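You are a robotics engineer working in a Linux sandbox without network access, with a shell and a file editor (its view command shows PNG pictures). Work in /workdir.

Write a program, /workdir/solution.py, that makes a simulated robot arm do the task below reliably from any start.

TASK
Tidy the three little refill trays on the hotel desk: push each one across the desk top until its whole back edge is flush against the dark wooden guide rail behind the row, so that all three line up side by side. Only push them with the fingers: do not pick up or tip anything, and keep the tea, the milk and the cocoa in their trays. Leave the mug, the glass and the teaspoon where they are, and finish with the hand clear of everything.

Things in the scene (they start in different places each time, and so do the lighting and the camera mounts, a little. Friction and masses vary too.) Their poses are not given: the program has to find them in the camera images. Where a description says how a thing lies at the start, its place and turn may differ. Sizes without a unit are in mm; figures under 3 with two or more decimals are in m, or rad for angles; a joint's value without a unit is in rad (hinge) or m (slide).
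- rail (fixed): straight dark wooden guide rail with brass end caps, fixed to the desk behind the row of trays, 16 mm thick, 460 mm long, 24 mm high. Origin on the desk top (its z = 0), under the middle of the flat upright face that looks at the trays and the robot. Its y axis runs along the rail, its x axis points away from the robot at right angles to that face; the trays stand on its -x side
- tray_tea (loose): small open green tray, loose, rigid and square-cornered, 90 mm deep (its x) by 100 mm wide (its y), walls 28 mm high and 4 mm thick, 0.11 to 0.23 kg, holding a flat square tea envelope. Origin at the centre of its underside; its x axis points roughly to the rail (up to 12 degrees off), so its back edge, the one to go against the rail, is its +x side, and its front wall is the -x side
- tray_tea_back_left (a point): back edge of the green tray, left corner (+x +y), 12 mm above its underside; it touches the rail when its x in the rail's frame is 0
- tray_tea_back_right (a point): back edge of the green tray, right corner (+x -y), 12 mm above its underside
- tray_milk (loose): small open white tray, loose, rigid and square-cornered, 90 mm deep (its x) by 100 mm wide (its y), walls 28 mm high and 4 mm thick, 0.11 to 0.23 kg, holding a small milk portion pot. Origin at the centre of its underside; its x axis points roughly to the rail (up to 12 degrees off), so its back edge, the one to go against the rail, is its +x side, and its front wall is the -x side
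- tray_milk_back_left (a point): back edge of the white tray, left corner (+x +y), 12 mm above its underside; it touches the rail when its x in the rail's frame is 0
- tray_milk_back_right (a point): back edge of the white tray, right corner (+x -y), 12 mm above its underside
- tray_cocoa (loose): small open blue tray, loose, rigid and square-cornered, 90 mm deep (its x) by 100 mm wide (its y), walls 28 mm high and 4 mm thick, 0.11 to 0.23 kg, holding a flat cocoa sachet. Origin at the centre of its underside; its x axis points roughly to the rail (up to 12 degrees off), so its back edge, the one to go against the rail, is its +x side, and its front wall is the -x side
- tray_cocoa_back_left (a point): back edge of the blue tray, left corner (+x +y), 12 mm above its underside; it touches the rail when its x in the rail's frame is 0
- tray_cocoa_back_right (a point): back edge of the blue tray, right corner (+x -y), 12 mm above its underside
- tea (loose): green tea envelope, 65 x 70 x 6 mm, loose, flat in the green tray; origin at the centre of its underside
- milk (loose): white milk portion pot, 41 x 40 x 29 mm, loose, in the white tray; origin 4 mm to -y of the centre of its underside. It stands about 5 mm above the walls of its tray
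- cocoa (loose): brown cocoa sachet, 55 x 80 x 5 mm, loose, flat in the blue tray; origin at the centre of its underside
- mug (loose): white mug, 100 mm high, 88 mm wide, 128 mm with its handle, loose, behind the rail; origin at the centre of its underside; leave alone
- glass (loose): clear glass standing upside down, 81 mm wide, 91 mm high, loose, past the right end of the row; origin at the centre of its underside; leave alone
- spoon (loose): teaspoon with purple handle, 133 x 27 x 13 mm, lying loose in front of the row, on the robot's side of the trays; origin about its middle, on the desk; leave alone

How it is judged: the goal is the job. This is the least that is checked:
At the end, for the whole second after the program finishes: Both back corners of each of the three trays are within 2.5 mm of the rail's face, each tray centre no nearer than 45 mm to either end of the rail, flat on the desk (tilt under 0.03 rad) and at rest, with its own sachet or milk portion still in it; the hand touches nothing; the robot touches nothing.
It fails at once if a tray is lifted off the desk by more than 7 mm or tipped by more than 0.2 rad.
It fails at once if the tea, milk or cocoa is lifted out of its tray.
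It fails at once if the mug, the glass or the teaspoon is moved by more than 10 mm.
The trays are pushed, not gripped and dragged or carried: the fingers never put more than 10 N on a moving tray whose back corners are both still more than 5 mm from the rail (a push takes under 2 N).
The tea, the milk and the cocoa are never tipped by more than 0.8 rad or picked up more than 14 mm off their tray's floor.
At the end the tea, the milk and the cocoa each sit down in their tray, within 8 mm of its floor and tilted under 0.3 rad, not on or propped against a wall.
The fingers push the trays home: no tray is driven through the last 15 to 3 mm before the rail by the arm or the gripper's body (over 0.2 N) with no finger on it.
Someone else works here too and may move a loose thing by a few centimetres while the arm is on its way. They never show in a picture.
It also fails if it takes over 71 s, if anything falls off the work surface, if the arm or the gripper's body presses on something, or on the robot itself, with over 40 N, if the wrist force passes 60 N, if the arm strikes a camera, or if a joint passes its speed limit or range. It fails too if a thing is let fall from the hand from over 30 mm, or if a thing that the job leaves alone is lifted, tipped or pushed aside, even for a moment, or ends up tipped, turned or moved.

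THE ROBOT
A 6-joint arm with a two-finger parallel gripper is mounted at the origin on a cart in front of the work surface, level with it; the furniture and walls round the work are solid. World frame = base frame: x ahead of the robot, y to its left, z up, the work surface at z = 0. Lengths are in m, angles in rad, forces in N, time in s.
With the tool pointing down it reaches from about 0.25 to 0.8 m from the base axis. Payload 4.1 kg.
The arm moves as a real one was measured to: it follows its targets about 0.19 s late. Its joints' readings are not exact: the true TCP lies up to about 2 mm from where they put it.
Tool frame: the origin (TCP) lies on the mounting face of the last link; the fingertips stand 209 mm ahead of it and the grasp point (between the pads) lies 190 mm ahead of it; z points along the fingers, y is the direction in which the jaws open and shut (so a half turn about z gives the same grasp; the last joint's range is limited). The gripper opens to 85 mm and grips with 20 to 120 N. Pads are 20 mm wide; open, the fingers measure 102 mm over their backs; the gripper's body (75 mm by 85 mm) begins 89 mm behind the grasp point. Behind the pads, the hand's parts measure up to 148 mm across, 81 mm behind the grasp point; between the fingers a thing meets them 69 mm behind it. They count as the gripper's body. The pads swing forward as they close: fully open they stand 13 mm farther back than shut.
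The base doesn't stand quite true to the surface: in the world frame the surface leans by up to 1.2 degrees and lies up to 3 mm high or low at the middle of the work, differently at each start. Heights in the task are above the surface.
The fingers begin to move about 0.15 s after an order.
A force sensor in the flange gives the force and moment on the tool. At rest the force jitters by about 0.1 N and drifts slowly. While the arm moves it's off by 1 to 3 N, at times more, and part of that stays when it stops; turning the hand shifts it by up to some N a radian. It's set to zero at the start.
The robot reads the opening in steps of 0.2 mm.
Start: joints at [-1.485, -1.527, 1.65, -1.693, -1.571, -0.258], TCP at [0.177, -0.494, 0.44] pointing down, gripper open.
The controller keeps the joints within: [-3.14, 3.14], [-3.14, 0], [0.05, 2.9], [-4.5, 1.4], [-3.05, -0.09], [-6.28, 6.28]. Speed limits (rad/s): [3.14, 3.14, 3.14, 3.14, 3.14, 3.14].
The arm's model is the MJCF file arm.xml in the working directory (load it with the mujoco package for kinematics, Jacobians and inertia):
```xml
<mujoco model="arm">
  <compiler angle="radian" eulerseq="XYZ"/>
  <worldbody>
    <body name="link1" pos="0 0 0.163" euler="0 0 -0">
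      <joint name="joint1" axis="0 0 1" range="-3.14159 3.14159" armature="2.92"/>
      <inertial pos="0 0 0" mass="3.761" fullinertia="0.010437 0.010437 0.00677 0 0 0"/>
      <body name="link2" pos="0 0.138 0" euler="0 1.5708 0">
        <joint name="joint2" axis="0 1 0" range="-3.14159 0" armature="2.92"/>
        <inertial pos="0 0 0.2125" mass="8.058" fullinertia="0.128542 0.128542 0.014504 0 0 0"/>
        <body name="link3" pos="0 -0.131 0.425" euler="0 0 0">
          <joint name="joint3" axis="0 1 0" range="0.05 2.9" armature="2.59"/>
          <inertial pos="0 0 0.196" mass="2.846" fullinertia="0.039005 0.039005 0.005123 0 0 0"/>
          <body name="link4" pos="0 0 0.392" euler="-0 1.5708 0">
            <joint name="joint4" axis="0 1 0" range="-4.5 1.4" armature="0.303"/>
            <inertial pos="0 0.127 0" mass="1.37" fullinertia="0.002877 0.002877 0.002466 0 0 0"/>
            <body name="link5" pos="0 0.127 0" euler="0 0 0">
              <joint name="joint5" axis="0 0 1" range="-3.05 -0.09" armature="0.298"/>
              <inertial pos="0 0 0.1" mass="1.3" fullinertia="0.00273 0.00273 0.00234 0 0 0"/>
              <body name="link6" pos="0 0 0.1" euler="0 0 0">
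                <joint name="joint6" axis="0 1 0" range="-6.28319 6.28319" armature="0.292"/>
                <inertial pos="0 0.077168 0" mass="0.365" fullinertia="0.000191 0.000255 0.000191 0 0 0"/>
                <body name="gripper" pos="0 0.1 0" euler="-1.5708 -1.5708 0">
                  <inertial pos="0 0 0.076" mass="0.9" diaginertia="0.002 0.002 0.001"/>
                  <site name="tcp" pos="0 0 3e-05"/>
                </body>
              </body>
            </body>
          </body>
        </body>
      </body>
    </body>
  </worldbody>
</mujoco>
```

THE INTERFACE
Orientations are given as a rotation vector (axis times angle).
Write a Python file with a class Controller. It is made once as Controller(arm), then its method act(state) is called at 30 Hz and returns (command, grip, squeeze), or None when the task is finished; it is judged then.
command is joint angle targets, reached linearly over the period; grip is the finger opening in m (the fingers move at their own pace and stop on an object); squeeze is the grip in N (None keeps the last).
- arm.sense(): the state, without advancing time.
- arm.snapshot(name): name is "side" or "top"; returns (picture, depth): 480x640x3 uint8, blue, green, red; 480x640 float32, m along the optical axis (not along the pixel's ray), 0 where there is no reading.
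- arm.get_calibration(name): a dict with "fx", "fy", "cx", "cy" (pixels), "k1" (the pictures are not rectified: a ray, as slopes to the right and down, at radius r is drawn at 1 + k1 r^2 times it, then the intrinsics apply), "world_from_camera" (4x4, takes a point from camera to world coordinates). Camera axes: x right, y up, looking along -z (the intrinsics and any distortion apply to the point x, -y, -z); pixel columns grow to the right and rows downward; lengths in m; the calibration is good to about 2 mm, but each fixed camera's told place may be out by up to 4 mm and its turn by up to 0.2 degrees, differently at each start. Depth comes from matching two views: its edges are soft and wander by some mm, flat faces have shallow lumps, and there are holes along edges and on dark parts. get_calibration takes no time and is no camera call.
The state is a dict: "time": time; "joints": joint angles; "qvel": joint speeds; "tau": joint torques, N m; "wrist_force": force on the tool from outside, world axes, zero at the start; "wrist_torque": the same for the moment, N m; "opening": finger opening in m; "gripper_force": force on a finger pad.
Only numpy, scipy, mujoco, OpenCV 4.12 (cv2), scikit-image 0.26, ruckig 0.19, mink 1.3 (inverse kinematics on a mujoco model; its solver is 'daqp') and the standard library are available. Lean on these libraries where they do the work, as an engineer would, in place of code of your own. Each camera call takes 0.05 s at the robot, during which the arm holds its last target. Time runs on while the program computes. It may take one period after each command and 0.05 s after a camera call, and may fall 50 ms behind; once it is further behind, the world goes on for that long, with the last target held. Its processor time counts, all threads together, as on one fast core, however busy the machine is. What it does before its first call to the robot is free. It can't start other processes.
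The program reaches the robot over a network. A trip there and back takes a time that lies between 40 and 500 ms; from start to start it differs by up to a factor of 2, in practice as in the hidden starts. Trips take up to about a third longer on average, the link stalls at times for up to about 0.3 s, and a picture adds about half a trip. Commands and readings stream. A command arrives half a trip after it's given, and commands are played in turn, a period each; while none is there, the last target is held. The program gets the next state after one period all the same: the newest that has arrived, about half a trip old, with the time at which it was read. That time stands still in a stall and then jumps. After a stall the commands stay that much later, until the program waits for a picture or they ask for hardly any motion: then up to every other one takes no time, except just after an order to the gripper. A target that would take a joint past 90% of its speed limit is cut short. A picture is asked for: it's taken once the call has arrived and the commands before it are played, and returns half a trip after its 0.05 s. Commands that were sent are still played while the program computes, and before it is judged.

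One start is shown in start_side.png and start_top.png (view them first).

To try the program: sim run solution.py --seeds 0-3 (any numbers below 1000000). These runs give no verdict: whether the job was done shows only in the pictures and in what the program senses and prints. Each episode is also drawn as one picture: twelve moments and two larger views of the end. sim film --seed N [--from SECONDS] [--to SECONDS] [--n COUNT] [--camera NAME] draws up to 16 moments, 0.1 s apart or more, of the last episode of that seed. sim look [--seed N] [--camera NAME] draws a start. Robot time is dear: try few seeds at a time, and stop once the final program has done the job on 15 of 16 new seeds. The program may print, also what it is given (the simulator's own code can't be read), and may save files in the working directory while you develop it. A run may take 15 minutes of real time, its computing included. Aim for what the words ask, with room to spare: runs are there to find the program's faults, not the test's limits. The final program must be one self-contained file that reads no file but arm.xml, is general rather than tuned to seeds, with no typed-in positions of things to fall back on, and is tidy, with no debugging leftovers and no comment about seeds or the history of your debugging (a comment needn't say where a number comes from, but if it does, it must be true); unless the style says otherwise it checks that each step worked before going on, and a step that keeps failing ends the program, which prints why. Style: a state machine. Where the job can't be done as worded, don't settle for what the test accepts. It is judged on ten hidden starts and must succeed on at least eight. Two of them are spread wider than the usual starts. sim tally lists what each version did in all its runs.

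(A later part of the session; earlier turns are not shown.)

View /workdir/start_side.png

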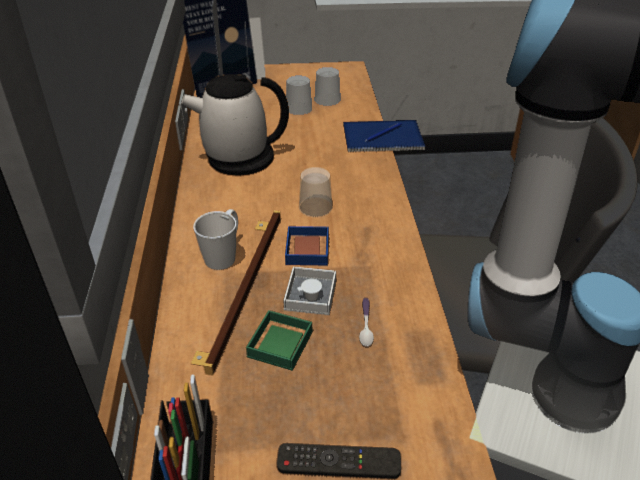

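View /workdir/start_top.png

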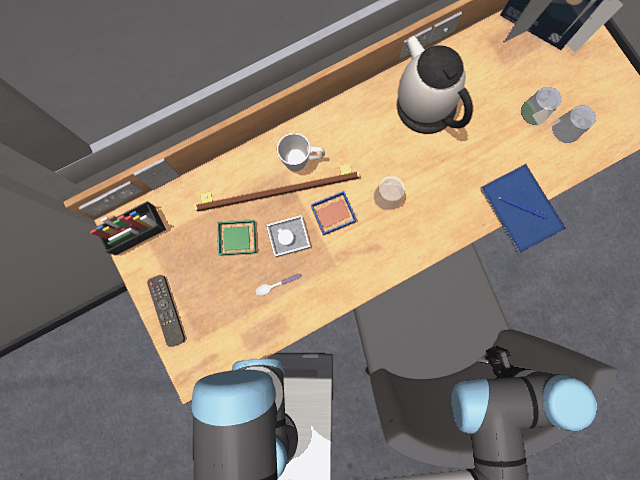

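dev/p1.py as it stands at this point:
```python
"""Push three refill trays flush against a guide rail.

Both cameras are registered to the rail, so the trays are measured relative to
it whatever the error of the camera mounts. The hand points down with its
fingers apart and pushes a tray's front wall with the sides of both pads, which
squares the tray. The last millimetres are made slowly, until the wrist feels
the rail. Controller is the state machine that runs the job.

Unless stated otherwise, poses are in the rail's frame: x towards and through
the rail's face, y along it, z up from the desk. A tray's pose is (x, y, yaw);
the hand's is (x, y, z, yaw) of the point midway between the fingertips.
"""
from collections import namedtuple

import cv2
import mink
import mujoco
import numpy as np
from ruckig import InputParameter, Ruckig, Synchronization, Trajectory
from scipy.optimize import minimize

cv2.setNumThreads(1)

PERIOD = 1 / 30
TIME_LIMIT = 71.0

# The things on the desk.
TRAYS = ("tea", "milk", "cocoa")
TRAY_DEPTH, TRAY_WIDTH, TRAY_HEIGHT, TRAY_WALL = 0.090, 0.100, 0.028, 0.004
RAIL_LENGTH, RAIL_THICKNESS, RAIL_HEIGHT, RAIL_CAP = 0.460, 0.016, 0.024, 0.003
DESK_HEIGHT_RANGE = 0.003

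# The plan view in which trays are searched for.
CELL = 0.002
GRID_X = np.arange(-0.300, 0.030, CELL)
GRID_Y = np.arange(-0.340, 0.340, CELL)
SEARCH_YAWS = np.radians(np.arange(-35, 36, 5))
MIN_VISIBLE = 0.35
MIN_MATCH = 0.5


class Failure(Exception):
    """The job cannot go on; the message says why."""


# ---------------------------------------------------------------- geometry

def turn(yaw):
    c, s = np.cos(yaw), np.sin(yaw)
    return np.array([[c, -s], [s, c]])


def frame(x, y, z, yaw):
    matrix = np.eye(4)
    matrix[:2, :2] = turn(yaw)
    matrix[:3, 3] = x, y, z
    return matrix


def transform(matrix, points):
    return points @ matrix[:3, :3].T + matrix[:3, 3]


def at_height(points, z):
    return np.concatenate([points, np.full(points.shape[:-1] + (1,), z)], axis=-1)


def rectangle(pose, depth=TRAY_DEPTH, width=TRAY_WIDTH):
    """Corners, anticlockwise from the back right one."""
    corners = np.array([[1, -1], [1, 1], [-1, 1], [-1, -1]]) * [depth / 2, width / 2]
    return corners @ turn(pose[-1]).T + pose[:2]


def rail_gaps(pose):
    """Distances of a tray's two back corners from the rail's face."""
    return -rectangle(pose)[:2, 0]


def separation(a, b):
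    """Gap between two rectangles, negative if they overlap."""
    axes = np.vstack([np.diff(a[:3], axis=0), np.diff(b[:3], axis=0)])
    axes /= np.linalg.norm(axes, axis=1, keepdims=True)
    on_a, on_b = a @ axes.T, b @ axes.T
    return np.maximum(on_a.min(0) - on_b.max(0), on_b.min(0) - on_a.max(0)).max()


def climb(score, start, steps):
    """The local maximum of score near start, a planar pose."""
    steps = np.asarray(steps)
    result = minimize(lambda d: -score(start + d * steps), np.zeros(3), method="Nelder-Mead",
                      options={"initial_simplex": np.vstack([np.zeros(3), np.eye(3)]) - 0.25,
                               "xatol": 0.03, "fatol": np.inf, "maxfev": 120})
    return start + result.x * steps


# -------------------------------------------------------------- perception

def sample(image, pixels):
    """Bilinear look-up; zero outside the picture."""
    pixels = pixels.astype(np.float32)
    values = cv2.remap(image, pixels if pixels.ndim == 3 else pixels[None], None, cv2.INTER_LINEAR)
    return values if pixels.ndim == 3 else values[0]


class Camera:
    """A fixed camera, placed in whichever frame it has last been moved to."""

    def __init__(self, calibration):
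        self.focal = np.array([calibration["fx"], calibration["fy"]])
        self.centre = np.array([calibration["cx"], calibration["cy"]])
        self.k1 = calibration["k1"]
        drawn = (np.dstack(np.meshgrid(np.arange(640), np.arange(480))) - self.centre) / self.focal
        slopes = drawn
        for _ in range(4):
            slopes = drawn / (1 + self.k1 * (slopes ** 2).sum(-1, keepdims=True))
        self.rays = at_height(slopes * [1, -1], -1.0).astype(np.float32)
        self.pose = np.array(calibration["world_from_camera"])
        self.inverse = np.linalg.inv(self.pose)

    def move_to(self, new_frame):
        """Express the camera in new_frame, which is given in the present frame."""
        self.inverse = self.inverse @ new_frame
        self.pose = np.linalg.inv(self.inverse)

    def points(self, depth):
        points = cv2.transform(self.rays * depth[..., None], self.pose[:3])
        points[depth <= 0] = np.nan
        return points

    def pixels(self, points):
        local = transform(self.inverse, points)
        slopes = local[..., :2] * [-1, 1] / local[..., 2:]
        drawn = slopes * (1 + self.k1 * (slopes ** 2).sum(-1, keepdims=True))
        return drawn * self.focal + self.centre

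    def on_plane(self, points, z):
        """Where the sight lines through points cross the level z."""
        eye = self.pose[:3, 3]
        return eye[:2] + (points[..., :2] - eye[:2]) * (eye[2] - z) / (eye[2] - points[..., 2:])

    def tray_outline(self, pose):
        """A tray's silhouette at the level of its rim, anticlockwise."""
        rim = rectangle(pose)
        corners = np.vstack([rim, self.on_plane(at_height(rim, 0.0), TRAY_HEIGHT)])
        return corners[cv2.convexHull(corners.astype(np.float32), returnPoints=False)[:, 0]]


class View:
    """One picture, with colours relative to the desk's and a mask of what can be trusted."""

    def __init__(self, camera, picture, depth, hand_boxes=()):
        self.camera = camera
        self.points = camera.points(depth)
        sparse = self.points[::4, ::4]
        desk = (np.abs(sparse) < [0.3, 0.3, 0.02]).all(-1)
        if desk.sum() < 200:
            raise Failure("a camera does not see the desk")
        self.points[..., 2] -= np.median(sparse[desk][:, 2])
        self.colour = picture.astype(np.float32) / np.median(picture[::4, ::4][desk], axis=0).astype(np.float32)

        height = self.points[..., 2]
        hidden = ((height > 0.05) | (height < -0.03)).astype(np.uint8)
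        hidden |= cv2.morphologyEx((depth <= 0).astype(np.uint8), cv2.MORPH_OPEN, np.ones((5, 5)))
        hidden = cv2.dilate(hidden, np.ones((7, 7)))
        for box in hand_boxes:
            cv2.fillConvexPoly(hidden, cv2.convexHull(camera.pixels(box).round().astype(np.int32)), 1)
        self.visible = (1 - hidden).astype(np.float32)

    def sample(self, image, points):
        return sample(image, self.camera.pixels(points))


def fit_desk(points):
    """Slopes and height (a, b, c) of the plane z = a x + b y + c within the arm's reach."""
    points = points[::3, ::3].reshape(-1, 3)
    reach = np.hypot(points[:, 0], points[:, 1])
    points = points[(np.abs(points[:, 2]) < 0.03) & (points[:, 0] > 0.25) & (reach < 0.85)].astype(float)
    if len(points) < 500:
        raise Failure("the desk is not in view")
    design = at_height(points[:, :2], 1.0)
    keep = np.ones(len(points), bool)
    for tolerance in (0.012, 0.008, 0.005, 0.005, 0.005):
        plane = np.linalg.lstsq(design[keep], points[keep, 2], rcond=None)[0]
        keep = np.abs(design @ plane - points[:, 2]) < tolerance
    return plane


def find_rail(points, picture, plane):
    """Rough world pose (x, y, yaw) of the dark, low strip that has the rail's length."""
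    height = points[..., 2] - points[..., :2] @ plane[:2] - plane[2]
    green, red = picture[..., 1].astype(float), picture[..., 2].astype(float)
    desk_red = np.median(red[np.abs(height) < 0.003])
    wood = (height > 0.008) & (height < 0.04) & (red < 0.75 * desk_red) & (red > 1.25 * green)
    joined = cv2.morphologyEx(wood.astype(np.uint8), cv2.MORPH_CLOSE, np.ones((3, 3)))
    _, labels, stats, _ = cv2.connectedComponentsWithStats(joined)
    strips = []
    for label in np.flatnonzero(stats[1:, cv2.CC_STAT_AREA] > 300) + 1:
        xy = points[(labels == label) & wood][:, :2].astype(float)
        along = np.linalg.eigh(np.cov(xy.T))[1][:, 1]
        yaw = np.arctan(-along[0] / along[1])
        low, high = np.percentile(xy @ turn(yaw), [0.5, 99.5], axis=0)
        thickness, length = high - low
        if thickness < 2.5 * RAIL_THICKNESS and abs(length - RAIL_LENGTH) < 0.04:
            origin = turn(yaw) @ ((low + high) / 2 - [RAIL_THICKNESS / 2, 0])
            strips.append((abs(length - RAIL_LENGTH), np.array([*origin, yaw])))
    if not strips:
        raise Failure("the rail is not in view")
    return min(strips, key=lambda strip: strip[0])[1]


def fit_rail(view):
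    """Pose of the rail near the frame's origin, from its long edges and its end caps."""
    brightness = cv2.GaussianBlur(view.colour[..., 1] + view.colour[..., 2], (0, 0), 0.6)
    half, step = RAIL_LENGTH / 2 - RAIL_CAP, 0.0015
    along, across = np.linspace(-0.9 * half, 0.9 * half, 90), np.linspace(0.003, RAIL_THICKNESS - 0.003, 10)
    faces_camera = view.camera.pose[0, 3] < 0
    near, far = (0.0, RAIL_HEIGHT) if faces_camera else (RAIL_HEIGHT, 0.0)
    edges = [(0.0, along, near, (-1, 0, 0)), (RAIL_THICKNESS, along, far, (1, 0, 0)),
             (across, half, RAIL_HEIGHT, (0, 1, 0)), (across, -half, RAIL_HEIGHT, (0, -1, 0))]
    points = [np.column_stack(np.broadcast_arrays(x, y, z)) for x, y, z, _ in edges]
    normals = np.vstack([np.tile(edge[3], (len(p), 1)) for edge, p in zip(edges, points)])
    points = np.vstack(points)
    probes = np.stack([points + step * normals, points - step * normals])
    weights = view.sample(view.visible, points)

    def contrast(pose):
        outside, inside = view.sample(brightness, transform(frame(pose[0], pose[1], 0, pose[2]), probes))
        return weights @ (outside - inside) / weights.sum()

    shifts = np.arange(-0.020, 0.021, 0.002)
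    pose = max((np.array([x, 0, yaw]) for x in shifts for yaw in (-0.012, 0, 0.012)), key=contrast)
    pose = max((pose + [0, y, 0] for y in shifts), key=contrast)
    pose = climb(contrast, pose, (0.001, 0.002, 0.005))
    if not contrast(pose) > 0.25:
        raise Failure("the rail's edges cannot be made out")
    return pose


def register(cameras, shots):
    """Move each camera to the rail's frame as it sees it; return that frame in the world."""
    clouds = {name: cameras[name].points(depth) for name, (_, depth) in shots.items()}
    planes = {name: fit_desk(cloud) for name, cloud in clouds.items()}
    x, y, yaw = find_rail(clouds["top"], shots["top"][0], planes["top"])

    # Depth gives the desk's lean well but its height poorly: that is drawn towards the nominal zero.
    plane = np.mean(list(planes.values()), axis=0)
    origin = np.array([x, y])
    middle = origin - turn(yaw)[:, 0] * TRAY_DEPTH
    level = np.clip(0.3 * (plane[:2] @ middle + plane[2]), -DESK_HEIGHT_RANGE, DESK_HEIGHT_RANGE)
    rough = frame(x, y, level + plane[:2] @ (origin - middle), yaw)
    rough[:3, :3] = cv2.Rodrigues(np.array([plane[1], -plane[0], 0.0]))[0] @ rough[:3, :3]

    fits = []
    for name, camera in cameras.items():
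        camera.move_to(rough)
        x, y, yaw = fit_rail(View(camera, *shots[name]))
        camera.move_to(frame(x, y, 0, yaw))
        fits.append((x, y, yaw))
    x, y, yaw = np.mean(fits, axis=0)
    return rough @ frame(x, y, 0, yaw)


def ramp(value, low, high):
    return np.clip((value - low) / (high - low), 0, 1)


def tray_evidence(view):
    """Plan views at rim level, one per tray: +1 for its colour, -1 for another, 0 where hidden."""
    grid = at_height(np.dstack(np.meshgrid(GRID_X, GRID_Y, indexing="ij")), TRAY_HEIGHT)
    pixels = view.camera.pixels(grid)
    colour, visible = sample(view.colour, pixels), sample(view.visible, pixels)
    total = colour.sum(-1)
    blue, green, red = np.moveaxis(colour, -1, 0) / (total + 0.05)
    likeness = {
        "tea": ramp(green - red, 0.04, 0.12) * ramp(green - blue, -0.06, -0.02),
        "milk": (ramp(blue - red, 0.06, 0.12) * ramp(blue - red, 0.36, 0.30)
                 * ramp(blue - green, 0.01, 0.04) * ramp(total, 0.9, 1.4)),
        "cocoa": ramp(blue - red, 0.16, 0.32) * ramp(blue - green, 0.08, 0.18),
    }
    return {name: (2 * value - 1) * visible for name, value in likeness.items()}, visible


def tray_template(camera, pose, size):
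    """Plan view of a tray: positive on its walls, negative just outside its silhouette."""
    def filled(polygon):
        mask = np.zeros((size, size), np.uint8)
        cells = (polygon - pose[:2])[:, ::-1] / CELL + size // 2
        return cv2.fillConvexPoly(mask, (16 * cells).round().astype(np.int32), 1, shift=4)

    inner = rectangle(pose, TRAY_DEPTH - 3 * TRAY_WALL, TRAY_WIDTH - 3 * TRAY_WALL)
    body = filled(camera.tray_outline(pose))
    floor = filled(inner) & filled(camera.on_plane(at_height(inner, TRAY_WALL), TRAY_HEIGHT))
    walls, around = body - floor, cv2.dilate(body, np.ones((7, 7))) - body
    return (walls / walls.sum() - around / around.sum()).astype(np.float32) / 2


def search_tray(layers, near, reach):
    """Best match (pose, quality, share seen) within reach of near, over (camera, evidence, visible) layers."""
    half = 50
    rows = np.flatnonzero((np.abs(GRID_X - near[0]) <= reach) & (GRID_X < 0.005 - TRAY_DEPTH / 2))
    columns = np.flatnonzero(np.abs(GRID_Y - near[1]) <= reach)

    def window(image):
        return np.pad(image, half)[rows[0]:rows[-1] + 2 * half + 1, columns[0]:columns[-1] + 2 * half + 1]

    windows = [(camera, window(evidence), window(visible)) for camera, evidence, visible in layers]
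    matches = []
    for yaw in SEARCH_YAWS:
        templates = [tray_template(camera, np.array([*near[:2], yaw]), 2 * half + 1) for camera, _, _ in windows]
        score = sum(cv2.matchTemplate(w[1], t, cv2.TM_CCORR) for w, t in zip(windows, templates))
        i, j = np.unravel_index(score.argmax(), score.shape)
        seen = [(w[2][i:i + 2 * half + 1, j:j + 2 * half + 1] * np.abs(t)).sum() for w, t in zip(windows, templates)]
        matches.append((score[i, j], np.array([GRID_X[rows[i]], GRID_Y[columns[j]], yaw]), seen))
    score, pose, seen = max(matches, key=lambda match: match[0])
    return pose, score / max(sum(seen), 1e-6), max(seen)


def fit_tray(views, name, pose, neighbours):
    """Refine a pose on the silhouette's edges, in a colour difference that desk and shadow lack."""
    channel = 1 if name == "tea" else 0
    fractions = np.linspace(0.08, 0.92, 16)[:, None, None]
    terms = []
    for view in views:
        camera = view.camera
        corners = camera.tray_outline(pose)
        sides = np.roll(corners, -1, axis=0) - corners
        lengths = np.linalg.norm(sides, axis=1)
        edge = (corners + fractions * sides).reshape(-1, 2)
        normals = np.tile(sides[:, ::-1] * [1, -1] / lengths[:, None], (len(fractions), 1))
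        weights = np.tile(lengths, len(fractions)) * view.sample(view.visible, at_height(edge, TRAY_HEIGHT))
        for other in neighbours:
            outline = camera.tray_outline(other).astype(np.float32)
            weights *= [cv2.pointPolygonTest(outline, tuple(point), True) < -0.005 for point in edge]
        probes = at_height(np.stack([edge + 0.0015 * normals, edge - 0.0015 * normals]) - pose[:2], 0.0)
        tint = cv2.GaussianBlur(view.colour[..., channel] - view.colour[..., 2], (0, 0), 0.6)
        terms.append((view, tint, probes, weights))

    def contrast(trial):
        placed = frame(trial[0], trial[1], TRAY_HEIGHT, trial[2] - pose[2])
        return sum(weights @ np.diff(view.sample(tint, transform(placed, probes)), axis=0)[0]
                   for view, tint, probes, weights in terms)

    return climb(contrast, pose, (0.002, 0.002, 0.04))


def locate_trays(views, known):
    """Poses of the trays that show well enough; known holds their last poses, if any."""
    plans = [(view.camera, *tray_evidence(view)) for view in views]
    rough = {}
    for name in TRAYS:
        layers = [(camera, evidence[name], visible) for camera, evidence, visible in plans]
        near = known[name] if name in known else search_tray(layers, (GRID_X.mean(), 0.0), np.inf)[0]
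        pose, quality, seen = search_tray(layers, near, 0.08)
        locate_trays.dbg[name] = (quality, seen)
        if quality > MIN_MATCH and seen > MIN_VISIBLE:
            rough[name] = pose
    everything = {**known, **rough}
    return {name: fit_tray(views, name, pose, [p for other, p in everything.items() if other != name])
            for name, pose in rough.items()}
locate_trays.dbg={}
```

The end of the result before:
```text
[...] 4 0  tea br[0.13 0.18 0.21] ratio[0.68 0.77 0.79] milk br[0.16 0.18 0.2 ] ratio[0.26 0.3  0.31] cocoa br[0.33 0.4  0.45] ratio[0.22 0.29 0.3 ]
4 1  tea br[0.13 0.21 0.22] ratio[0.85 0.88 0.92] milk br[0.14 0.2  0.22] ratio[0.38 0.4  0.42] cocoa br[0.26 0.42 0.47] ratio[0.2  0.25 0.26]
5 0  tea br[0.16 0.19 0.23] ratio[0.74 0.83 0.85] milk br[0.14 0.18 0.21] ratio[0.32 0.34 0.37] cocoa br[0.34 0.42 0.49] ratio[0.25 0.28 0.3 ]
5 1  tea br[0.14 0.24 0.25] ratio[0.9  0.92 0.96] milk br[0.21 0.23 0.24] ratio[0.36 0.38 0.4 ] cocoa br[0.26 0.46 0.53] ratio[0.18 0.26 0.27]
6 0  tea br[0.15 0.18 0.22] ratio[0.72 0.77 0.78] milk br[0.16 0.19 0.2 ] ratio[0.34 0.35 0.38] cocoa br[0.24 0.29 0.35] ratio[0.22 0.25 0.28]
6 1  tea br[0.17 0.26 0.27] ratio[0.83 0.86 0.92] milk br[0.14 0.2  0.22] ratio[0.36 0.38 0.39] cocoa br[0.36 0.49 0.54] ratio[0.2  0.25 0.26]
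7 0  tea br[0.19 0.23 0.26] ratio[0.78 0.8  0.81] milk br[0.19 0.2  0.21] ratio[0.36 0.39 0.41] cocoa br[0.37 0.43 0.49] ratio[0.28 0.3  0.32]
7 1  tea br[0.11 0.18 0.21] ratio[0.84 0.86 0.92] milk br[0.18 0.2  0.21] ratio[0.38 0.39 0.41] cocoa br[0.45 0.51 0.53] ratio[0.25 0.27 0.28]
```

```bash
cd /workdir; python - <<'E'
s=open('dev/p1.py').read()
a=s.index('    likeness = {');b=s.index('    return {name: (2 * value')
s=s[:a]+'''    cool = blue - red
    greenish = ramp(green - red - 0.6 * cool, -0.015, 0.015)
    likeness = {
        "tea": ramp(cool, 0.05, 0.11) * greenish,
        "milk": ramp(cool, 0.06, 0.12) * ramp(cool, 0.36, 0.30) * (1 - greenish) * ramp(total, 0.9, 1.4),
        "cocoa": ramp(cool, 0.16, 0.30) * (1 - greenish),
    }
'''+s[b:]
open('dev/p1.py','w').write(s)
E
python dev/t1.py; OMP_NUM_THREADS=1 python -m cProfile -s tottime dev/t1.py | grep -A16 tottime
```

View /workdir/dev/o.png

```text
   railfit [ 3.1  1.  -0.1] -0.1
   railfit [-4.6  3.2 -0. ] -0.01
0 [552.5  31.6   1.4] 0.08 0.94
  side only 0.41942966800000026
   tea [-107.7    7.5    5.1] [-0.6 -0.8  0.7] [-0.1  1.1 -0.1] q [0.81, 0.78, 0.87] [58.4 67.4]
   milk [-94.6 147.6 -11.4] [-0.5 -1.   0.1] [0.3 0.6 0.3] q [0.89, 0.9, 0.94] [60.4 40.5]
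   cocoa [ -92.1 -147.8   -7.2] [-0.3 -0.5 -0.5] [0.1 2.9 0.4] q [0.72, 0.65, 0.84] [53.8 41.2]
   railfit [ 0.8 -0.5 -0.2] -0.19
   railfit [ 1.5 -0.9 -0.3] -0.34
1 [600.3 -29.9   2.2] 0.07 0.96
  side only 0.39869286199999987
   tea [-113.3 -138.3   -8. ] [ 0.2 -0.3  0.3] [-1.   0.9  1. ] q [0.76, 0.67, 0.87] [75.7 61.7]
   milk [-98.   -6.1   1. ] [ 0.7 -0.4 -0.8] [-0.4  1.6 -0.3] q [0.88, 0.88, 0.94] [52.2 53.8]
   cocoa [-129.9  139.6   10.5] [ 0.1 -0.6  0. ] [-0.5  1.3 -0.1] q [0.75, 0.69, 0.83] [76.5 94.7]
   railfit [ 0.3 -0.3 -0. ] -0.02
   railfit [ 0.2 -8.3 -0.1] -0.07
2 [625.   46.5  -1.6] 0.07 0.92
  side only 0.4020748239999996
   tea [-118.5  139.5   -2. ] [ 0.8 -0.8  0.3] [-0.1  0.7  0.1] q [0.77, 0.7, 0.85] [75.2 71.8]
   milk [-116.8 -135.3    0.9] [ 0.1 -0.2  0. ] [-0.3  0.2 -0.1] q [0.89, 0.87, 0.9] [71.1 72.6]
   cocoa [-106.4   -7.6   -1. ] [ 0.3 -0.2 -0.2] [-0.2  0.8  0.3] q [0.73, 0.66, 0.81] [62.3 60.5]
   railfit [0.1 1.2 0.2] 0.18
   railfit [-0.5  5.5  0.1] 0.13
3 [597.9 -38.1  -0. ] 0.07 0.94
  side only 0.392700979999999
   tea [-120.6    3.3  -10.7] [-0.1 -0.5  0.4] [0.3 1.9 0.9] q [0.78, 0.7, 0.88] [85.7 67.1]
   milk [-112.3 -136.6   -8.5] [-0.4 -0.8  0.4] [0.5 2.7 0.6] q [0.84, 0.85, 0.92] [75.2 60.4]
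   cocoa [-104.2  144.9    3.3] [ 0.6 -0.2 -0.4] [-0.1  0.5  0.2] q [0.74, 0.65, 0.84] [56.4 62.2]
   railfit [-0.3  0.6 -0. ] -0.04
   railfit [ 4.  -2.9  0.2] 0.23
4 [586.1 -91.7  -1.8] 0.07 0.88
  side only 0.381626743
   tea [-104.   138.7   -7.3] [-0.  -0.3 -0.2] [-0.3  1.3  0. ] q [0.75, 0.65, 0.86] [65.7 53.1]
   milk [-112.5 -135.4   -0. ] [-0.1 -0.8 -0.2] [-0.1  1.9 -0.2] q [0.83, 0.78, 0.91] [67.5 67.4]
   cocoa [-90.9   1.5  -3.2] [ 0.  -0.1  0.2] [-0.1  1.1  1. ] q [0.71, 0.65, 0.81] [48.8 43.1]
   railfit [1.7 1.  0. ] 0.01
   railfit [ 3.2 -1.   0.2] 0.24
5 [662.3   8.9   0.7] 0.07 0.91
  side only 0.3926880239999999
   tea [-132.8    8.5  -10.2] [ 1.2 -0.5 -0.3] [-0.4  1.1 -0. ] q [0.8, 0.7, 0.9] [97.4 79.6]
   milk [-132.6  139.2   -5.7] [ 2.1 -1.1 -0.1] [-0.3  0.8 -0.1] q [0.88, 0.84, 0.94] [92.8 82.8]
   cocoa [-113.4 -131.8    8.2] [ 0.9 -0.2 -0. ] [-0.3  1.   0.5] q [0.71, 0.61, 0.82] [61.7 75.9]
   railfit [-0.3  0.5 -0.1] -0.1
   railfit [-0.2 -0.3 -0.3] -0.31
6 [713.5 -58.4   0.1] 0.07 0.89
  side only 0.3880212380000003
   tea [-99.9  -6.   -4.2] [ 0.4 -0.5 -1. ] [-0.1  1.5 -0. ] q [0.8, 0.71, 0.89] [58.7 51.3]
   milk [-132.9 -133.1    8.3] [ 1.  -0.4 -0.3] [-0.5  1.8  0.1] q [0.85, 0.83, 0.9] [81.2 95.6]
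   cocoa [-84.1 143.1   6.5] None [-0.1  0.8  0. ] q [0.65, 0.49, 0.83] [33.8 45.1]
   railfit [ 0.7 -0.6  0.1] 0.07
   railfit [ 0.4 -2.3 -0. ] -0.03
7 [554.7  28.2   2.4] 0.07 0.9
  side only 0.39225020399999977
   tea [-122.1 -140.6    7.3] [-0.  -0.  -0.1] [ 0.1 -0.   0.1] q [0.7, 0.7, 0.73] [71.1 83.9]
   milk [-94.7  -0.3  -5.1] [ 0.5 -0.  -0.4] [-0.5  0.5  0.3] q [0.93, 0.92, 0.94] [54.3 45.4]
   cocoa [-120.   147.1    1.3] [ 0.4 -0.2 -0.2] [-0.7  0.3  0.5] q [0.74, 0.68, 0.81] [73.9 76.1]
   ncalls  tottime  percall  cumtime  percall filename:lineno(function)
     2160   11.753    0.005   11.753    0.005 {matchTemplate}
    20175    0.654    0.000    0.654    0.000 {method 'reduce' of 'numpy.ufunc' objects}
     6821    0.553    0.000    0.984    0.000 p1.py:130(pixels)
    13483    0.320    0.000    0.320    0.000 p1.py:60(transform)
       16    0.304    0.019    0.806    0.050 p1.py:108(__init__)
     4939    0.187    0.000    0.224    0.000 p1.py:64(at_height)
       48    0.150    0.003    0.187    0.004 p1.py:125(points)
     2160    0.140    0.000    0.721    0.000 p1.py:284(tray_template)
       96    0.136    0.001   12.783    0.133 p1.py:298(search_tray)
       32    0.134    0.004    0.300    0.009 p1.py:151(__init__)
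        1    0.125    0.125    0.125    0.125 {imwrite}
     6853    0.105    0.000    0.105    0.000 {remap}
      111    0.088    0.001    0.088    0.001 {GaussianBlur}
   100/78    0.082    0.001    0.171    0.002 {built-in method _imp.exec_dynamic}
       71    0.079    0.001    0.708    0.010 p1.py:319(fit_tray)
     4957    0.078    0.000   12.142    0.002 {built-in method builtins.sum}
```

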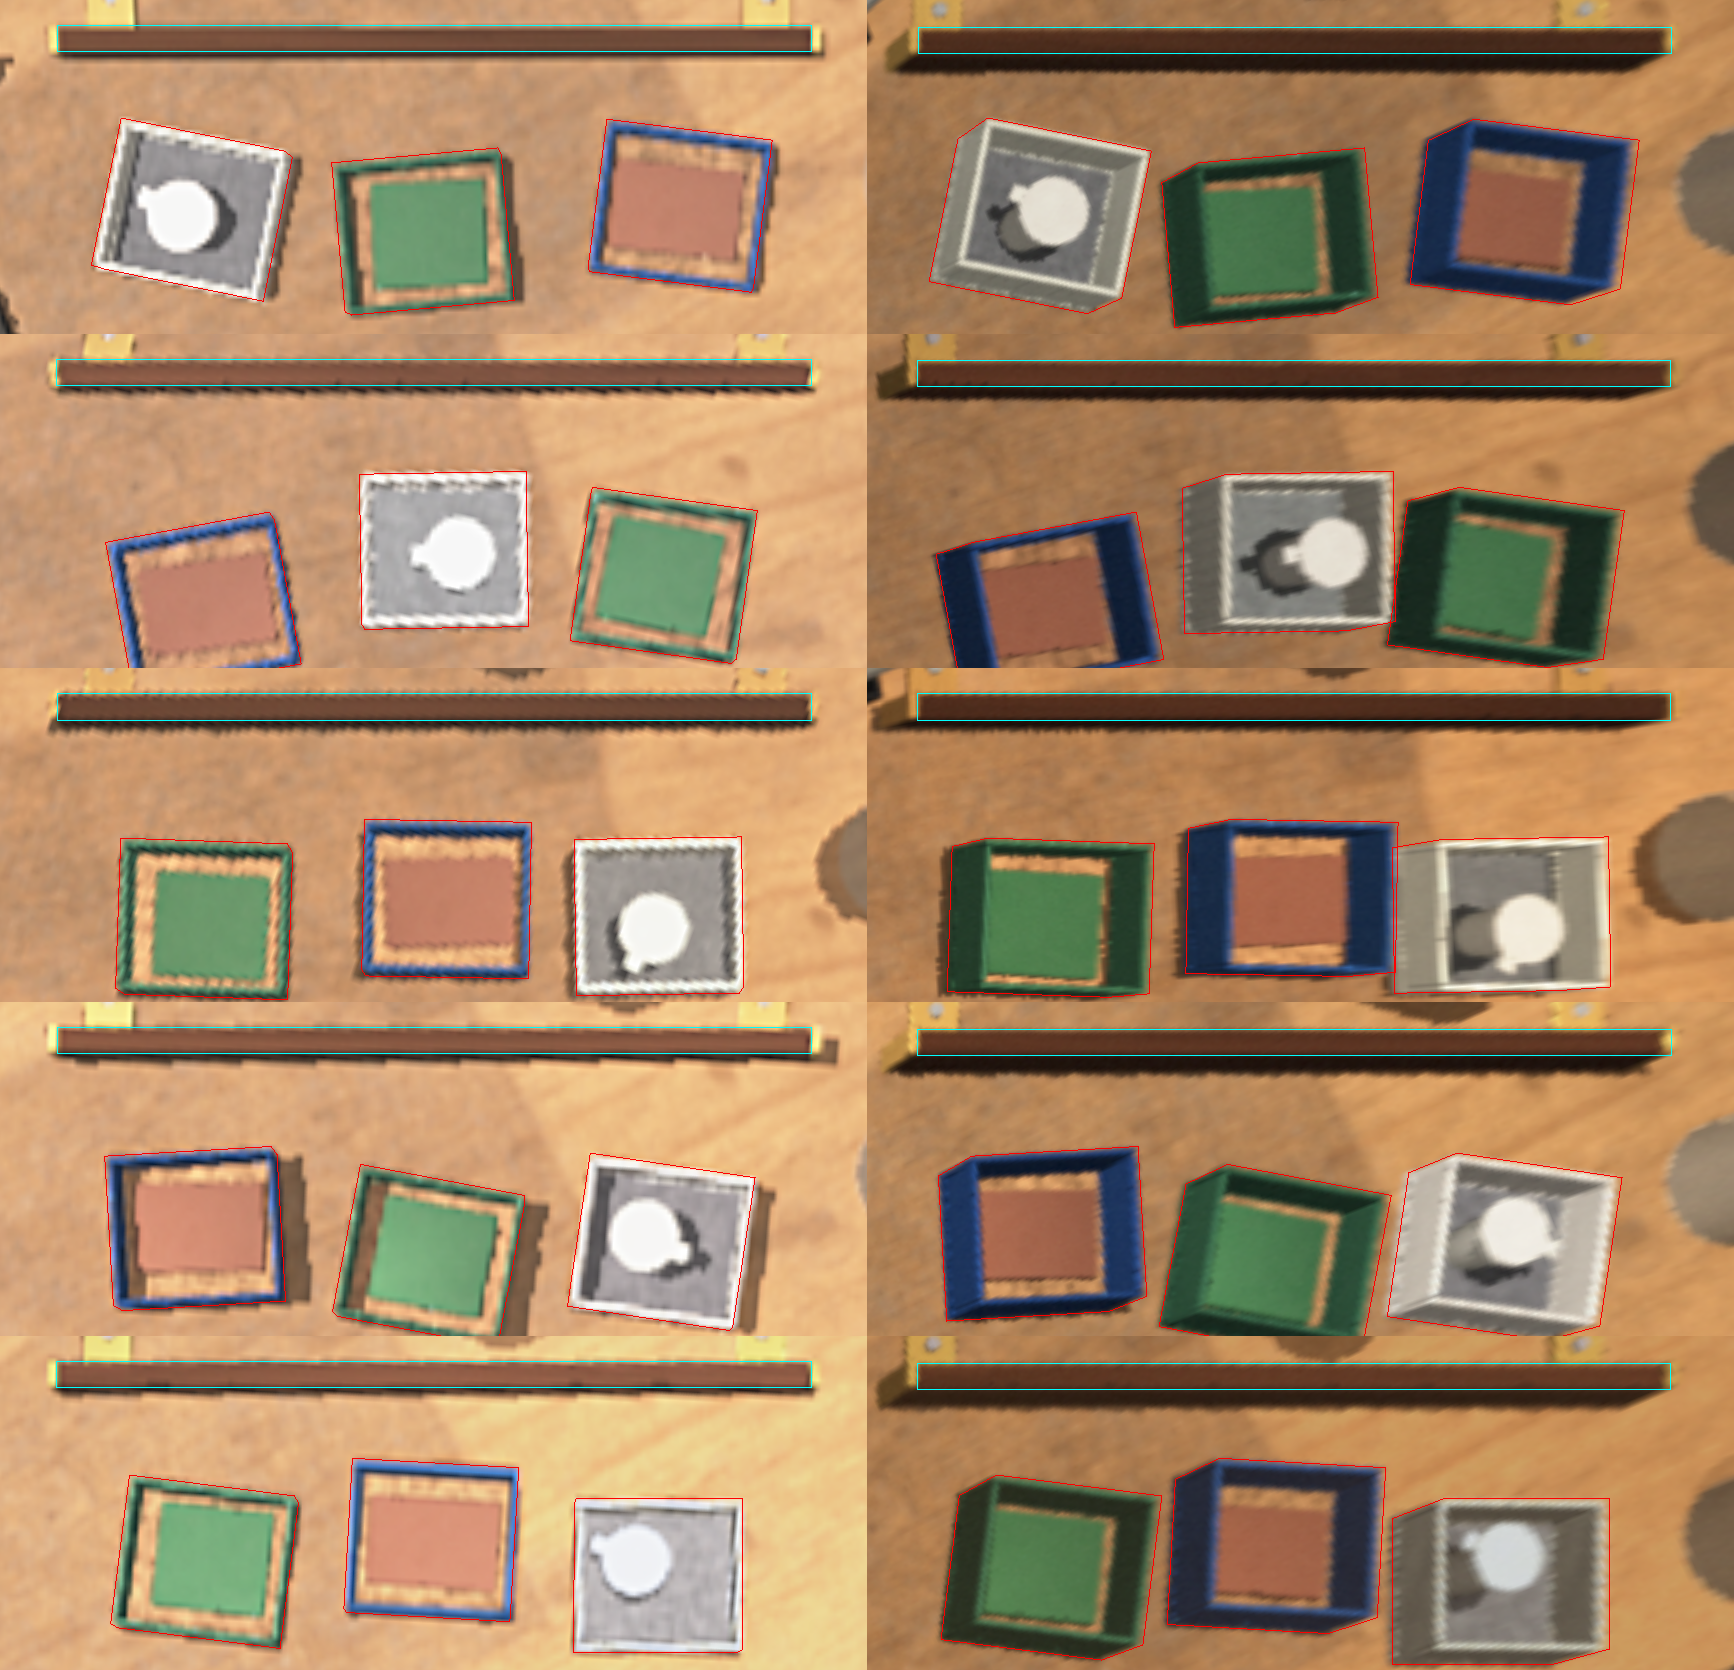

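```bash
cd /workdir; python - <<'E'
s=open('dev/p1.py').read()
s=s.replace("        locate_trays.dbg[name] = (quality, seen)\n","").replace("locate_trays.dbg={}\n","")
s=s.replace("0.460, 0.016, 0.024, 0.003","0.460, 0.016, 0.024, 0.004")
s=s.replace("from scipy.optimize","from scipy import fft\nfrom scipy.optimize")
a=s.index('    half = 50\n');b=s.index('def fit_tray')
s=s[:a]+'''    half = 55
    size = 2 * half + 1
    rows = np.flatnonzero((np.abs(GRID_X - near[0]) <= reach) & (GRID_X < 0.005 - TRAY_DEPTH / 2))
    columns = np.flatnonzero(np.abs(GRID_Y - near[1]) <= reach)
    window = np.s_[rows[0]:rows[-1] + size, columns[0]:columns[-1] + size]
    shape = [fft.next_fast_len(len(cells) + size, real=True) for cells in (rows, columns)]
    spectra = [fft.rfft2(np.pad(evidence, half)[window], shape) for _, evidence, _ in layers]

    matches = []
    for yaw in SEARCH_YAWS:
        templates = [tray_template(camera, np.array([*near[:2], yaw]), size) for camera, _, _ in layers]
        product = sum(s * fft.rfft2(t, shape).conj() for s, t in zip(spectra, templates))
        scores = fft.irfft2(product, shape)[:len(rows), :len(columns)]
        i, j = np.unravel_index(scores.argmax(), scores.shape)
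        matches.append((scores[i, j], rows[i], columns[j], yaw, templates))
    score, i, j, yaw, templates = max(matches, key=lambda match: match[0])
    seen = [(np.pad(visible, half)[i:i + size, j:j + size] * np.abs(template)).sum()
            for (_, _, visible), template in zip(layers, templates)]
    return np.array([GRID_X[i], GRID_Y[j], yaw]), score / max(sum(seen), 1e-6), max(seen)


'''+s[b:]
s=s.replace('''MIN_MATCH = 0.5
''','''MIN_MATCH = 0.45

# The hand. Its envelope is a stack of (bottom, top, half depth, half width) above the fingertips.
OPENING = 0.060
SQUEEZE = 20.0
FINGER_REACH = 0.203
PAD_HALF_WIDTH = 0.010
HAND_ENVELOPE = ((0.0, 0.040, 0.012, 0.042), (0.040, 0.095, 0.020, 0.064), (0.095, 0.210, 0.040, 0.072))
CONTACT = TRAY_DEPTH / 2 + PAD_HALF_WIDTH

# Fingertip heights: over the mug and the glass; over the trays; over the teaspoon but below the rims.
TRAVEL_HEIGHT, HOVER_HEIGHT, PUSH_HEIGHT = 0.140, 0.052, 0.018

STANDOFF = 0.016  # pads to front wall on landing
GAUGE_GAP = 0.012  # tray to rail where the fast push stops to measure
CREEP_GAP = 0.002  # tray to rail where the creep begins
OVERTRAVEL = 0.004  # how far the creep may go past where the rail should be felt
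FLUSH_GAP = 0.0020  # largest measured corner gap that counts as flush
END_LIMIT = RAIL_LENGTH / 2 - 0.060  # farthest a tray's centre is aimed from the rail's middle
END_ACCEPTED = RAIL_LENGTH / 2 - 0.048
TRAY_SPACING = 0.006
MAX_SLANT = np.radians(20)
MOVED = 0.005  # a tray that has shifted this far needs a new plan

FREE_SPEED, LOWER_SPEED, PUSH_SPEED, CLOSE_SPEED, CREEP_SPEED = 0.20, 0.035, 0.035, 0.012, 0.002
CREEP_LEAD = 0.0012  # how far the creep's target may run ahead of the last reading
BLOCKED_FORCE, SEATED_FORCE = 8.0, 5.0
MAX_TRIES = 4
''')
s+='''

# ---------------------------------------------------------------- planning

Push = namedtuple("Push", "tray start goal")


def hand_behind(pose, standoff, height):
    """The hand's pose square to the front wall of a tray, standoff short of touching it."""
    return np.array([*(pose[:2] - turn(pose[2])[:, 0] * (CONTACT + standoff)), height, pose[2]])


def hand_boxes(hand, margin):
    boxes = []
    for bottom, top, half_depth, half_width in HAND_ENVELOPE:
        corners = rectangle(hand, 2 * (half_depth + margin), 2 * (half_width + margin))
        boxes.append(np.vstack([at_height(corners, hand[2] + z) for z in (bottom - margin, top + margin)]))
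    return boxes


def slide(push, fraction):
    """The tray's pose part of the way along a push; it is square well before the end."""
    pose = push.start + fraction * (push.goal - push.start)
    pose[2] = push.start[2] * (1 + np.cos(np.pi * min(fraction / 0.85, 1))) / 2
    return pose


def plan_push(name, trays):
    """(cost, push) of the straightest push that keeps off the other trays and the rail's ends."""
    start = trays[name]
    others = [rectangle(pose) for other, pose in trays.items() if other != name]
    x = max(-TRAY_DEPTH / 2 - GAUGE_GAP, start[0])
    options = []
    for shift in np.linspace(-1, 1, 13) * (x - start[0]) * np.tan(MAX_SLANT):
        push = Push(name, start, np.array([x, start[1] + shift, 0.0]))
        path = [slide(push, fraction) for fraction in (0.25, 0.5, 0.75, 1.0)]
        path.append(np.array([-TRAY_DEPTH / 2, push.goal[1], 0.0]))
        room = min(separation(rectangle(pose), other) for pose in path for other in others)
        shortfall = max(TRAY_SPACING - room, 0) + max(abs(push.goal[1]) - END_LIMIT, 0)
        options.append((shortfall + 0.1 * abs(shift), push))
    return min(options, key=lambda option: option[0])


def displacement(a, b):
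    """The farthest that any corner of a tray moves between two poses."""
    return np.linalg.norm(rectangle(a) - rectangle(b), axis=1).max()


def is_flush(pose):
    return rail_gaps(pose).max() < FLUSH_GAP and abs(pose[1]) < END_ACCEPTED


# ------------------------------------------------------------------ motion

def timed(start, end, speed, acceleration, jerk):
    """A straight, jerk-limited move from rest to rest, sampled every period."""
    count = len(start)
    request, trajectory = InputParameter(count), Trajectory(count)
    request.current_position, request.target_position = list(start), list(end)
    request.max_velocity = [speed] * count
    request.max_acceleration = [acceleration] * count
    request.max_jerk = [jerk] * count
    request.synchronization = Synchronization.Phase
    Ruckig(count).calculate(request, trajectory)
    times = np.arange(PERIOD, trajectory.duration, PERIOD)
    return [np.array(trajectory.at_time(t)[0]) for t in times] + [np.array(end)]


class Kinematics:
    """Converts between joint angles and the hand's pose in the rail's frame."""

    def __init__(self):
        self.configuration = mink.Configuration(mujoco.MjModel.from_xml_path("arm.xml"))
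        self.task = mink.FrameTask("tcp", "site", position_cost=1.0, orientation_cost=0.3, lm_damping=0.1)
        self.limits = [mink.ConfigurationLimit(self.configuration.model)]
        self.hand_from_tcp = np.diag([1.0, -1.0, -1.0, 1.0])
        self.hand_from_tcp[2, 3] = FINGER_REACH
        self.world_from_rail = np.eye(4)

    def hand(self, joints):
        self.configuration.update(joints)
        tcp = self.configuration.get_transform_frame_to_world("tcp", "site").as_matrix()
        hand = np.linalg.inv(self.world_from_rail) @ tcp @ np.linalg.inv(self.hand_from_tcp)
        return np.array([*hand[:3, 3], np.arctan2(hand[1, 0], hand[0, 0])])

    def joints(self, hand, seed):
        self.configuration.update(seed)
        self.task.set_target(mink.SE3.from_matrix(self.world_from_rail @ frame(*hand) @ self.hand_from_tcp))
        for _ in range(100):
            if np.abs(self.task.compute_error(self.configuration)).max() < 1e-5:
                return self.configuration.q
            step = mink.solve_ik(self.configuration, [self.task], 1.0, "daqp", damping=1e-6, limits=self.limits)
            self.configuration.integrate_inplace(step, 0.3 / max(np.abs(step).max(), 0.3))
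        raise Failure(f"the hand cannot reach {np.round(hand, 3)}")


# ----------------------------------------------------------- state machine

class Controller:
    """Each state is a generator that yields joint targets and returns the next state.

    survey -> choose -> approach -> lower -> push -> seat -> withdraw -> choose ... -> park -> inspect
    A step whose check fails goes back to choose, by way of withdraw once the fingers are down.
    """

    def __init__(self, arm):
        self.arm = arm
        self.cameras = {name: Camera(arm.get_calibration(name)) for name in ("top", "side")}
        self.kinematics = Kinematics()
        self.state = None
        self.target = None  # joint angles last commanded
        self.hand = None  # hand pose last commanded; None while the arm is parked
        self.parking = None
        self.trays = {}
        self.seated = set()
        self.plan = None
        self.setbacks = dict.fromkeys(TRAYS, 0)
        self.machine = self.run()

    def act(self, state):
        self.state = state
        target = next(self.machine, None)
        return None if target is None else (target, OPENING, SQUEEZE)

    def run(self):
        self.target = self.parking = np.array(self.state["joints"])
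        step = self.survey
        try:
            while step:
                step = yield from step()
        except Failure as failure:
            print(f"Stopped at {self.state['time']:.1f} s: {failure}")
            if self.hand is not None:
                yield from self.withdraw()

    def setback(self, name, reason):
        print(f"{self.state['time']:.1f} s, {name} tray: {reason}")
        self.setbacks[name] += 1

    # Sensing.

    def look(self):
        """Update the trays' poses from both cameras; return the names of those that were seen."""
        shots = {name: self.arm.snapshot(name) for name in self.cameras}
        boxes = () if self.hand is None else hand_boxes(self.hand, 0.007)
        found = locate_trays([View(self.cameras[name], *shot, boxes) for name, shot in shots.items()], self.trays)
        self.trays.update(found)
        return set(found)

    def force(self):
        return self.state["wrist_force"] @ self.kinematics.world_from_rail[:3, :3]

    def measured_hand(self):
        return self.kinematics.hand(self.state["joints"])

    # Moves.

    def command(self, hand):
        self.target = self.kinematics.joints(hand, self.target)
        self.hand = np.array(hand)
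        return self.target

    def settle(self, felt=lambda: False):
        """Hold the target until the arm rests on it; False if felt() comes true first."""
        for _ in range(round(3 / PERIOD)):
            if felt():
                return False
            if (np.abs(self.state["joints"] - self.target).max() < 0.002
                    and np.abs(self.state["qvel"]).max() < 0.01):
                return True
            yield self.target
        raise Failure("the arm does not reach its target")

    def swing(self, joints):
        for self.target in timed(self.target, joints, 1.1, 2.0, 8.0):
            yield self.target

    def follow(self, path, speed, force_limit=None):
        """Move the hand along path(0..1). With a force limit, wait for its arrival,
        and return False, having stopped, if the force changes by more than that."""
        poses = np.array([path(fraction) for fraction in np.linspace(0, 1, 11)])
        length = max(np.linalg.norm(np.diff(poses * [1, 1, 1, 0.1], axis=0), axis=1).sum(), 1e-6)
        rest = self.force()

        def felt():
            return force_limit is not None and np.linalg.norm(self.force() - rest) > force_limit

        for travelled, in timed([0.0], [length], speed, 4 * speed, 30 * speed):
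            if felt():
                break
            yield self.command(path(travelled / length))
        if force_limit is None or (yield from self.settle(felt)):
            return True
        yield self.command(self.measured_hand())
        return False

    def move(self, goal, speed, force_limit=None):
        start = self.hand
        return (yield from self.follow(lambda fraction: start + fraction * (goal - start), speed, force_limit))

    def move_to_height(self, height, speed, force_limit=None):
        return (yield from self.move(np.array([*self.hand[:2], height, self.hand[3]]), speed, force_limit))

    # States.

    def survey(self):
        """Find the desk, the rail and the trays while the arm is out of the way."""
        shots = {name: self.arm.snapshot(name) for name in self.cameras}
        self.kinematics.world_from_rail = register(self.cameras, shots)
        for _ in range(MAX_TRIES):
            self.look()
            if len(self.trays) == len(TRAYS):
                return self.choose
            yield self.target
        raise Failure(f"cannot find the tray with the {' or the '.join(sorted(set(TRAYS) - set(self.trays)))}")

    def choose(self):
        """Plan the next push: the least hemmed-in tray, and otherwise the nearest."""
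        yield self.target
        waiting = [name for name in TRAYS if name not in self.seated]
        if not waiting:
            return self.park
        for name in waiting:
            if self.setbacks[name] > MAX_TRIES:
                raise Failure(f"the {name} tray cannot be pushed home")
        if self.state["time"] > TIME_LIMIT - 9:
            raise Failure(f"no time is left for the {waiting[0]} tray")
        here = self.measured_hand()[1]
        options = [plan_push(name, self.trays) for name in waiting]
        _, self.plan = min(options, key=lambda option: option[0] + 0.01 * abs(option[1].start[1] - here))
        return self.approach

    def plan_holds(self):
        """Look again, as someone may have moved things, and check the plan against what is there."""
        name, before = self.plan.tray, dict(self.trays)
        if name not in self.look():
            self.setback(name, "cannot be seen")
            return False
        moved = [other for other in TRAYS if displacement(before[other], self.trays[other]) > MOVED]
        for other in moved:
            self.setback(other, "has been moved")
            self.seated.discard(other)
        return not moved

    def approach(self):
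        """Hover over the spot in front of the tray."""
        if self.hand is None:
            above = hand_behind(self.plan.start, STANDOFF, TRAVEL_HEIGHT)
            yield from self.swing(self.kinematics.joints(above, self.target))
            self.hand = above
        yield from self.move(hand_behind(self.plan.start, STANDOFF, HOVER_HEIGHT), FREE_SPEED)
        yield from self.settle()
        return self.lower if self.plan_holds() else self.choose

    def lower(self):
        """Bring the fingertips down in front of the tray's wall."""
        yield self.target
        if not (yield from self.move_to_height(PUSH_HEIGHT, LOWER_SPEED, BLOCKED_FORCE)):
            self.setback(self.plan.tray, "the fingers met something on the way down")
            return self.withdraw
        return self.push if self.plan_holds() else self.withdraw

    def push(self):
        """Push the tray to just short of the rail, turning it square on the way."""
        yield self.target
        plan = self.plan
        run_up = STANDOFF / (STANDOFF + np.linalg.norm(plan.goal[:2] - plan.start[:2]) + 1e-6)

        def path(fraction):
            if fraction < run_up:
                return hand_behind(plan.start, STANDOFF * (1 - fraction / run_up), PUSH_HEIGHT)
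            return hand_behind(slide(plan, (fraction - run_up) / (1 - run_up)), 0.0, PUSH_HEIGHT)

        if not (yield from self.follow(path, PUSH_SPEED, BLOCKED_FORCE)):
            self.setback(plan.tray, "is blocked")
        elif plan.tray not in self.look():
            self.setback(plan.tray, "cannot be seen after the push")
        elif displacement(self.trays[plan.tray], plan.goal) > 0.02:
            self.setback(plan.tray, "did not follow the fingers")
        else:
            return self.seat
        return self.withdraw

    def seat(self):
        """Close the measured gap, then creep on until the wrist feels the rail."""
        yield self.target
        name, forward = self.plan.tray, np.array([1.0, 0, 0, 0])
        gap = rail_gaps(self.trays[name]).mean()
        limit = self.hand[0] + gap + OVERTRAVEL
        rest = self.force()[0]
        yield from self.move(self.hand + forward * max(gap - CREEP_GAP, 0), CLOSE_SPEED, BLOCKED_FORCE)
        deadline = self.state["time"] + 6
        while rest - self.force()[0] < SEATED_FORCE:
            if self.hand[0] > limit or self.state["time"] > deadline:
                self.setback(name, "the rail was not felt")
                return self.withdraw
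            keeping_up = self.hand[0] - self.measured_hand()[0] < CREEP_LEAD
            yield self.command(self.hand + forward * CREEP_SPEED * PERIOD * keeping_up)
        self.seated.add(name)
        return self.withdraw

    def withdraw(self):
        """Back off from the tray, rise, and see where things stand."""
        yield from self.move(self.hand - [*(0.010 * turn(self.hand[3])[:, 0]), 0, 0], 0.05)
        yield from self.move_to_height(max(HOVER_HEIGHT, self.hand[2]), FREE_SPEED)
        yield from self.settle()
        self.look()
        return self.choose

    def park(self):
        """Take the hand clear of the desk and out of the cameras' way."""
        yield from self.move_to_height(TRAVEL_HEIGHT, FREE_SPEED)
        yield from self.swing(self.parking)
        self.hand = None
        yield from self.settle()
        return self.inspect

    def inspect(self):
        """Finish only if every tray is seen to be flush."""
        seen = self.look()
        yield self.target
        for name in TRAYS:
            if name not in seen or not is_flush(self.trays[name]):
                self.setback(name, "is not seen flush against the rail")
                self.seated.discard(name)
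        if len(self.seated) < len(TRAYS):
            return self.choose
        gaps = ", ".join(f"{name} {1000 * rail_gaps(self.trays[name]).max():.1f}" for name in TRAYS)
        print(f"Done at {self.state['time']:.1f} s. Widest corner gap of each tray, mm: {gaps}")
        return None
'''
open('solution.py','w').write(s)
E
cat > dev/trace_tail.py <<'E'


import pickle as _pk, glob as _gl, time as _tm
_Base = Controller
class _Arm:
    def __init__(s, arm): s.arm=arm; s.last={}
    def get_calibration(s,n): return s.arm.get_calibration(n)
    def sense(s): return s.arm.sense()
    def snapshot(s,n):
        s.last[n]=s.arm.snapshot(n); return s.last[n]
class Controller(_Base):
    def __init__(s, arm):
        super().__init__(_Arm(arm)); s.log=[]; s.looks=[]; s.where=''
        for n in ('survey','choose','approach','lower','push','seat','withdraw','park','inspect'):
            if hasattr(s,n): setattr(s,n,s._wrap(n,getattr(s,n)))
    def _wrap(s,n,f):
        def g():
            s.where=n
            return (yield from f())
        return g
    def look(s):
        t=_tm.process_time(); r=super().look()
        s.looks.append(dict(t=s.state['time'],where=s.where,hand=s.hand,shots=dict(s.arm.last),trays=dict(s.trays),seen=r))
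        print(f"{s.state['time']:5.1f} {s.where:8s}", '' if s.hand is None else f"hand {s.hand[0]*1e3:.1f},{s.hand[1]*1e3:.1f}", ' | '.join(f"{n}{'' if n in r else '?'} y{p[1]*1e3:.1f} g{rail_gaps(p)[0]*1e3:.1f},{rail_gaps(p)[1]*1e3:.1f}" for n,p in s.trays.items()))
        return r
    def act(s, st):
        r=super().act(st)
        s.log.append((st['time'],s.where,None if s.hand is None else s.hand.copy(),np.array(st['joints']),np.array(st['wrist_force']),st['opening'],np.array(st['wrist_torque']),s.target.copy()))
        if r is None:
            k=len(_gl.glob('data/r*.pkl'))
            _pk.dump(dict(log=s.log,looks=s.looks,W=s.kinematics.world_from_rail,cal={n:s.arm.get_calibration(n) for n in s.cameras},poses={n:c.pose for n,c in s.cameras.items()}),open('data/r%03d.pkl'%k,'wb'))
            print('trace',k)
        return r
E
cat > dev/probe_tail.py <<'E'

_Traced=Controller
class Controller(_Traced):
    def lower(s):
        yield s.target
        yield from s.move_to_height(0.010, LOWER_SPEED, 8.0)
        for _ in range(6): yield s.target
        rest=s.force()[2]; s.where='probe'
        while s.force()[2]-rest<4 and s.hand[2]>-0.012:
            yield s.command(s.hand-[0,0,0.003*PERIOD,0])
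        print('desk felt at z', round(s.measured_hand()[2]*1e3,2), 'cmd', round(s.hand[2]*1e3,2), 'opening', s.state['opening'])
        yield from s.move_to_height(PUSH_HEIGHT, LOWER_SPEED)
        yield from s.settle()
        return s.push if s.plan_holds() else s.withdraw
E
python - <<'E'
import sys;sys.path.insert(0,'.')
from solution import *
import time
k=Kinematics();q=np.array([-1.485, -1.527, 1.65, -1.693, -1.571, -0.258]);print(k.hand(q))
for h in ([.33,.15,.14,0],[.35,-.15,.14,.3],[.6,-.2,.14,.5],[.33,.2,.018,-.3]):
    t=time.time();j=k.joints(np.array(h),q);print(j.round(2),time.time()-t, min(k.hand(x)[2] for x in timed(q,j,1.1,2,8)),len(timed(q,j,1.1,2,8))/30)
t=time.time();k.joints(np.array(h)+.001,j);print(time.time()-t)
E
```

```text
[ 0.17692491 -0.49406033  0.23638619 -1.22699624]
[ 0.05 -1.9   2.21 -1.89 -1.57  0.05] 0.0018787384033203125 0.14000004406170846 2.2
[-0.76 -1.84  2.18 -1.91 -1.57 -1.06] 0.00101470947265625 0.14000007466808728 1.5666666666666667
[-0.54 -1.22  1.53 -1.88 -1.57 -1.04] 0.0010020732879638672 0.13999999992910028 1.6666666666666667
[ 0.19 -1.63  2.38 -2.32 -1.57  0.49] 0.0012142658233642578 0.01799997508875753 2.3333333333333335
0.0002799034118652344
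```

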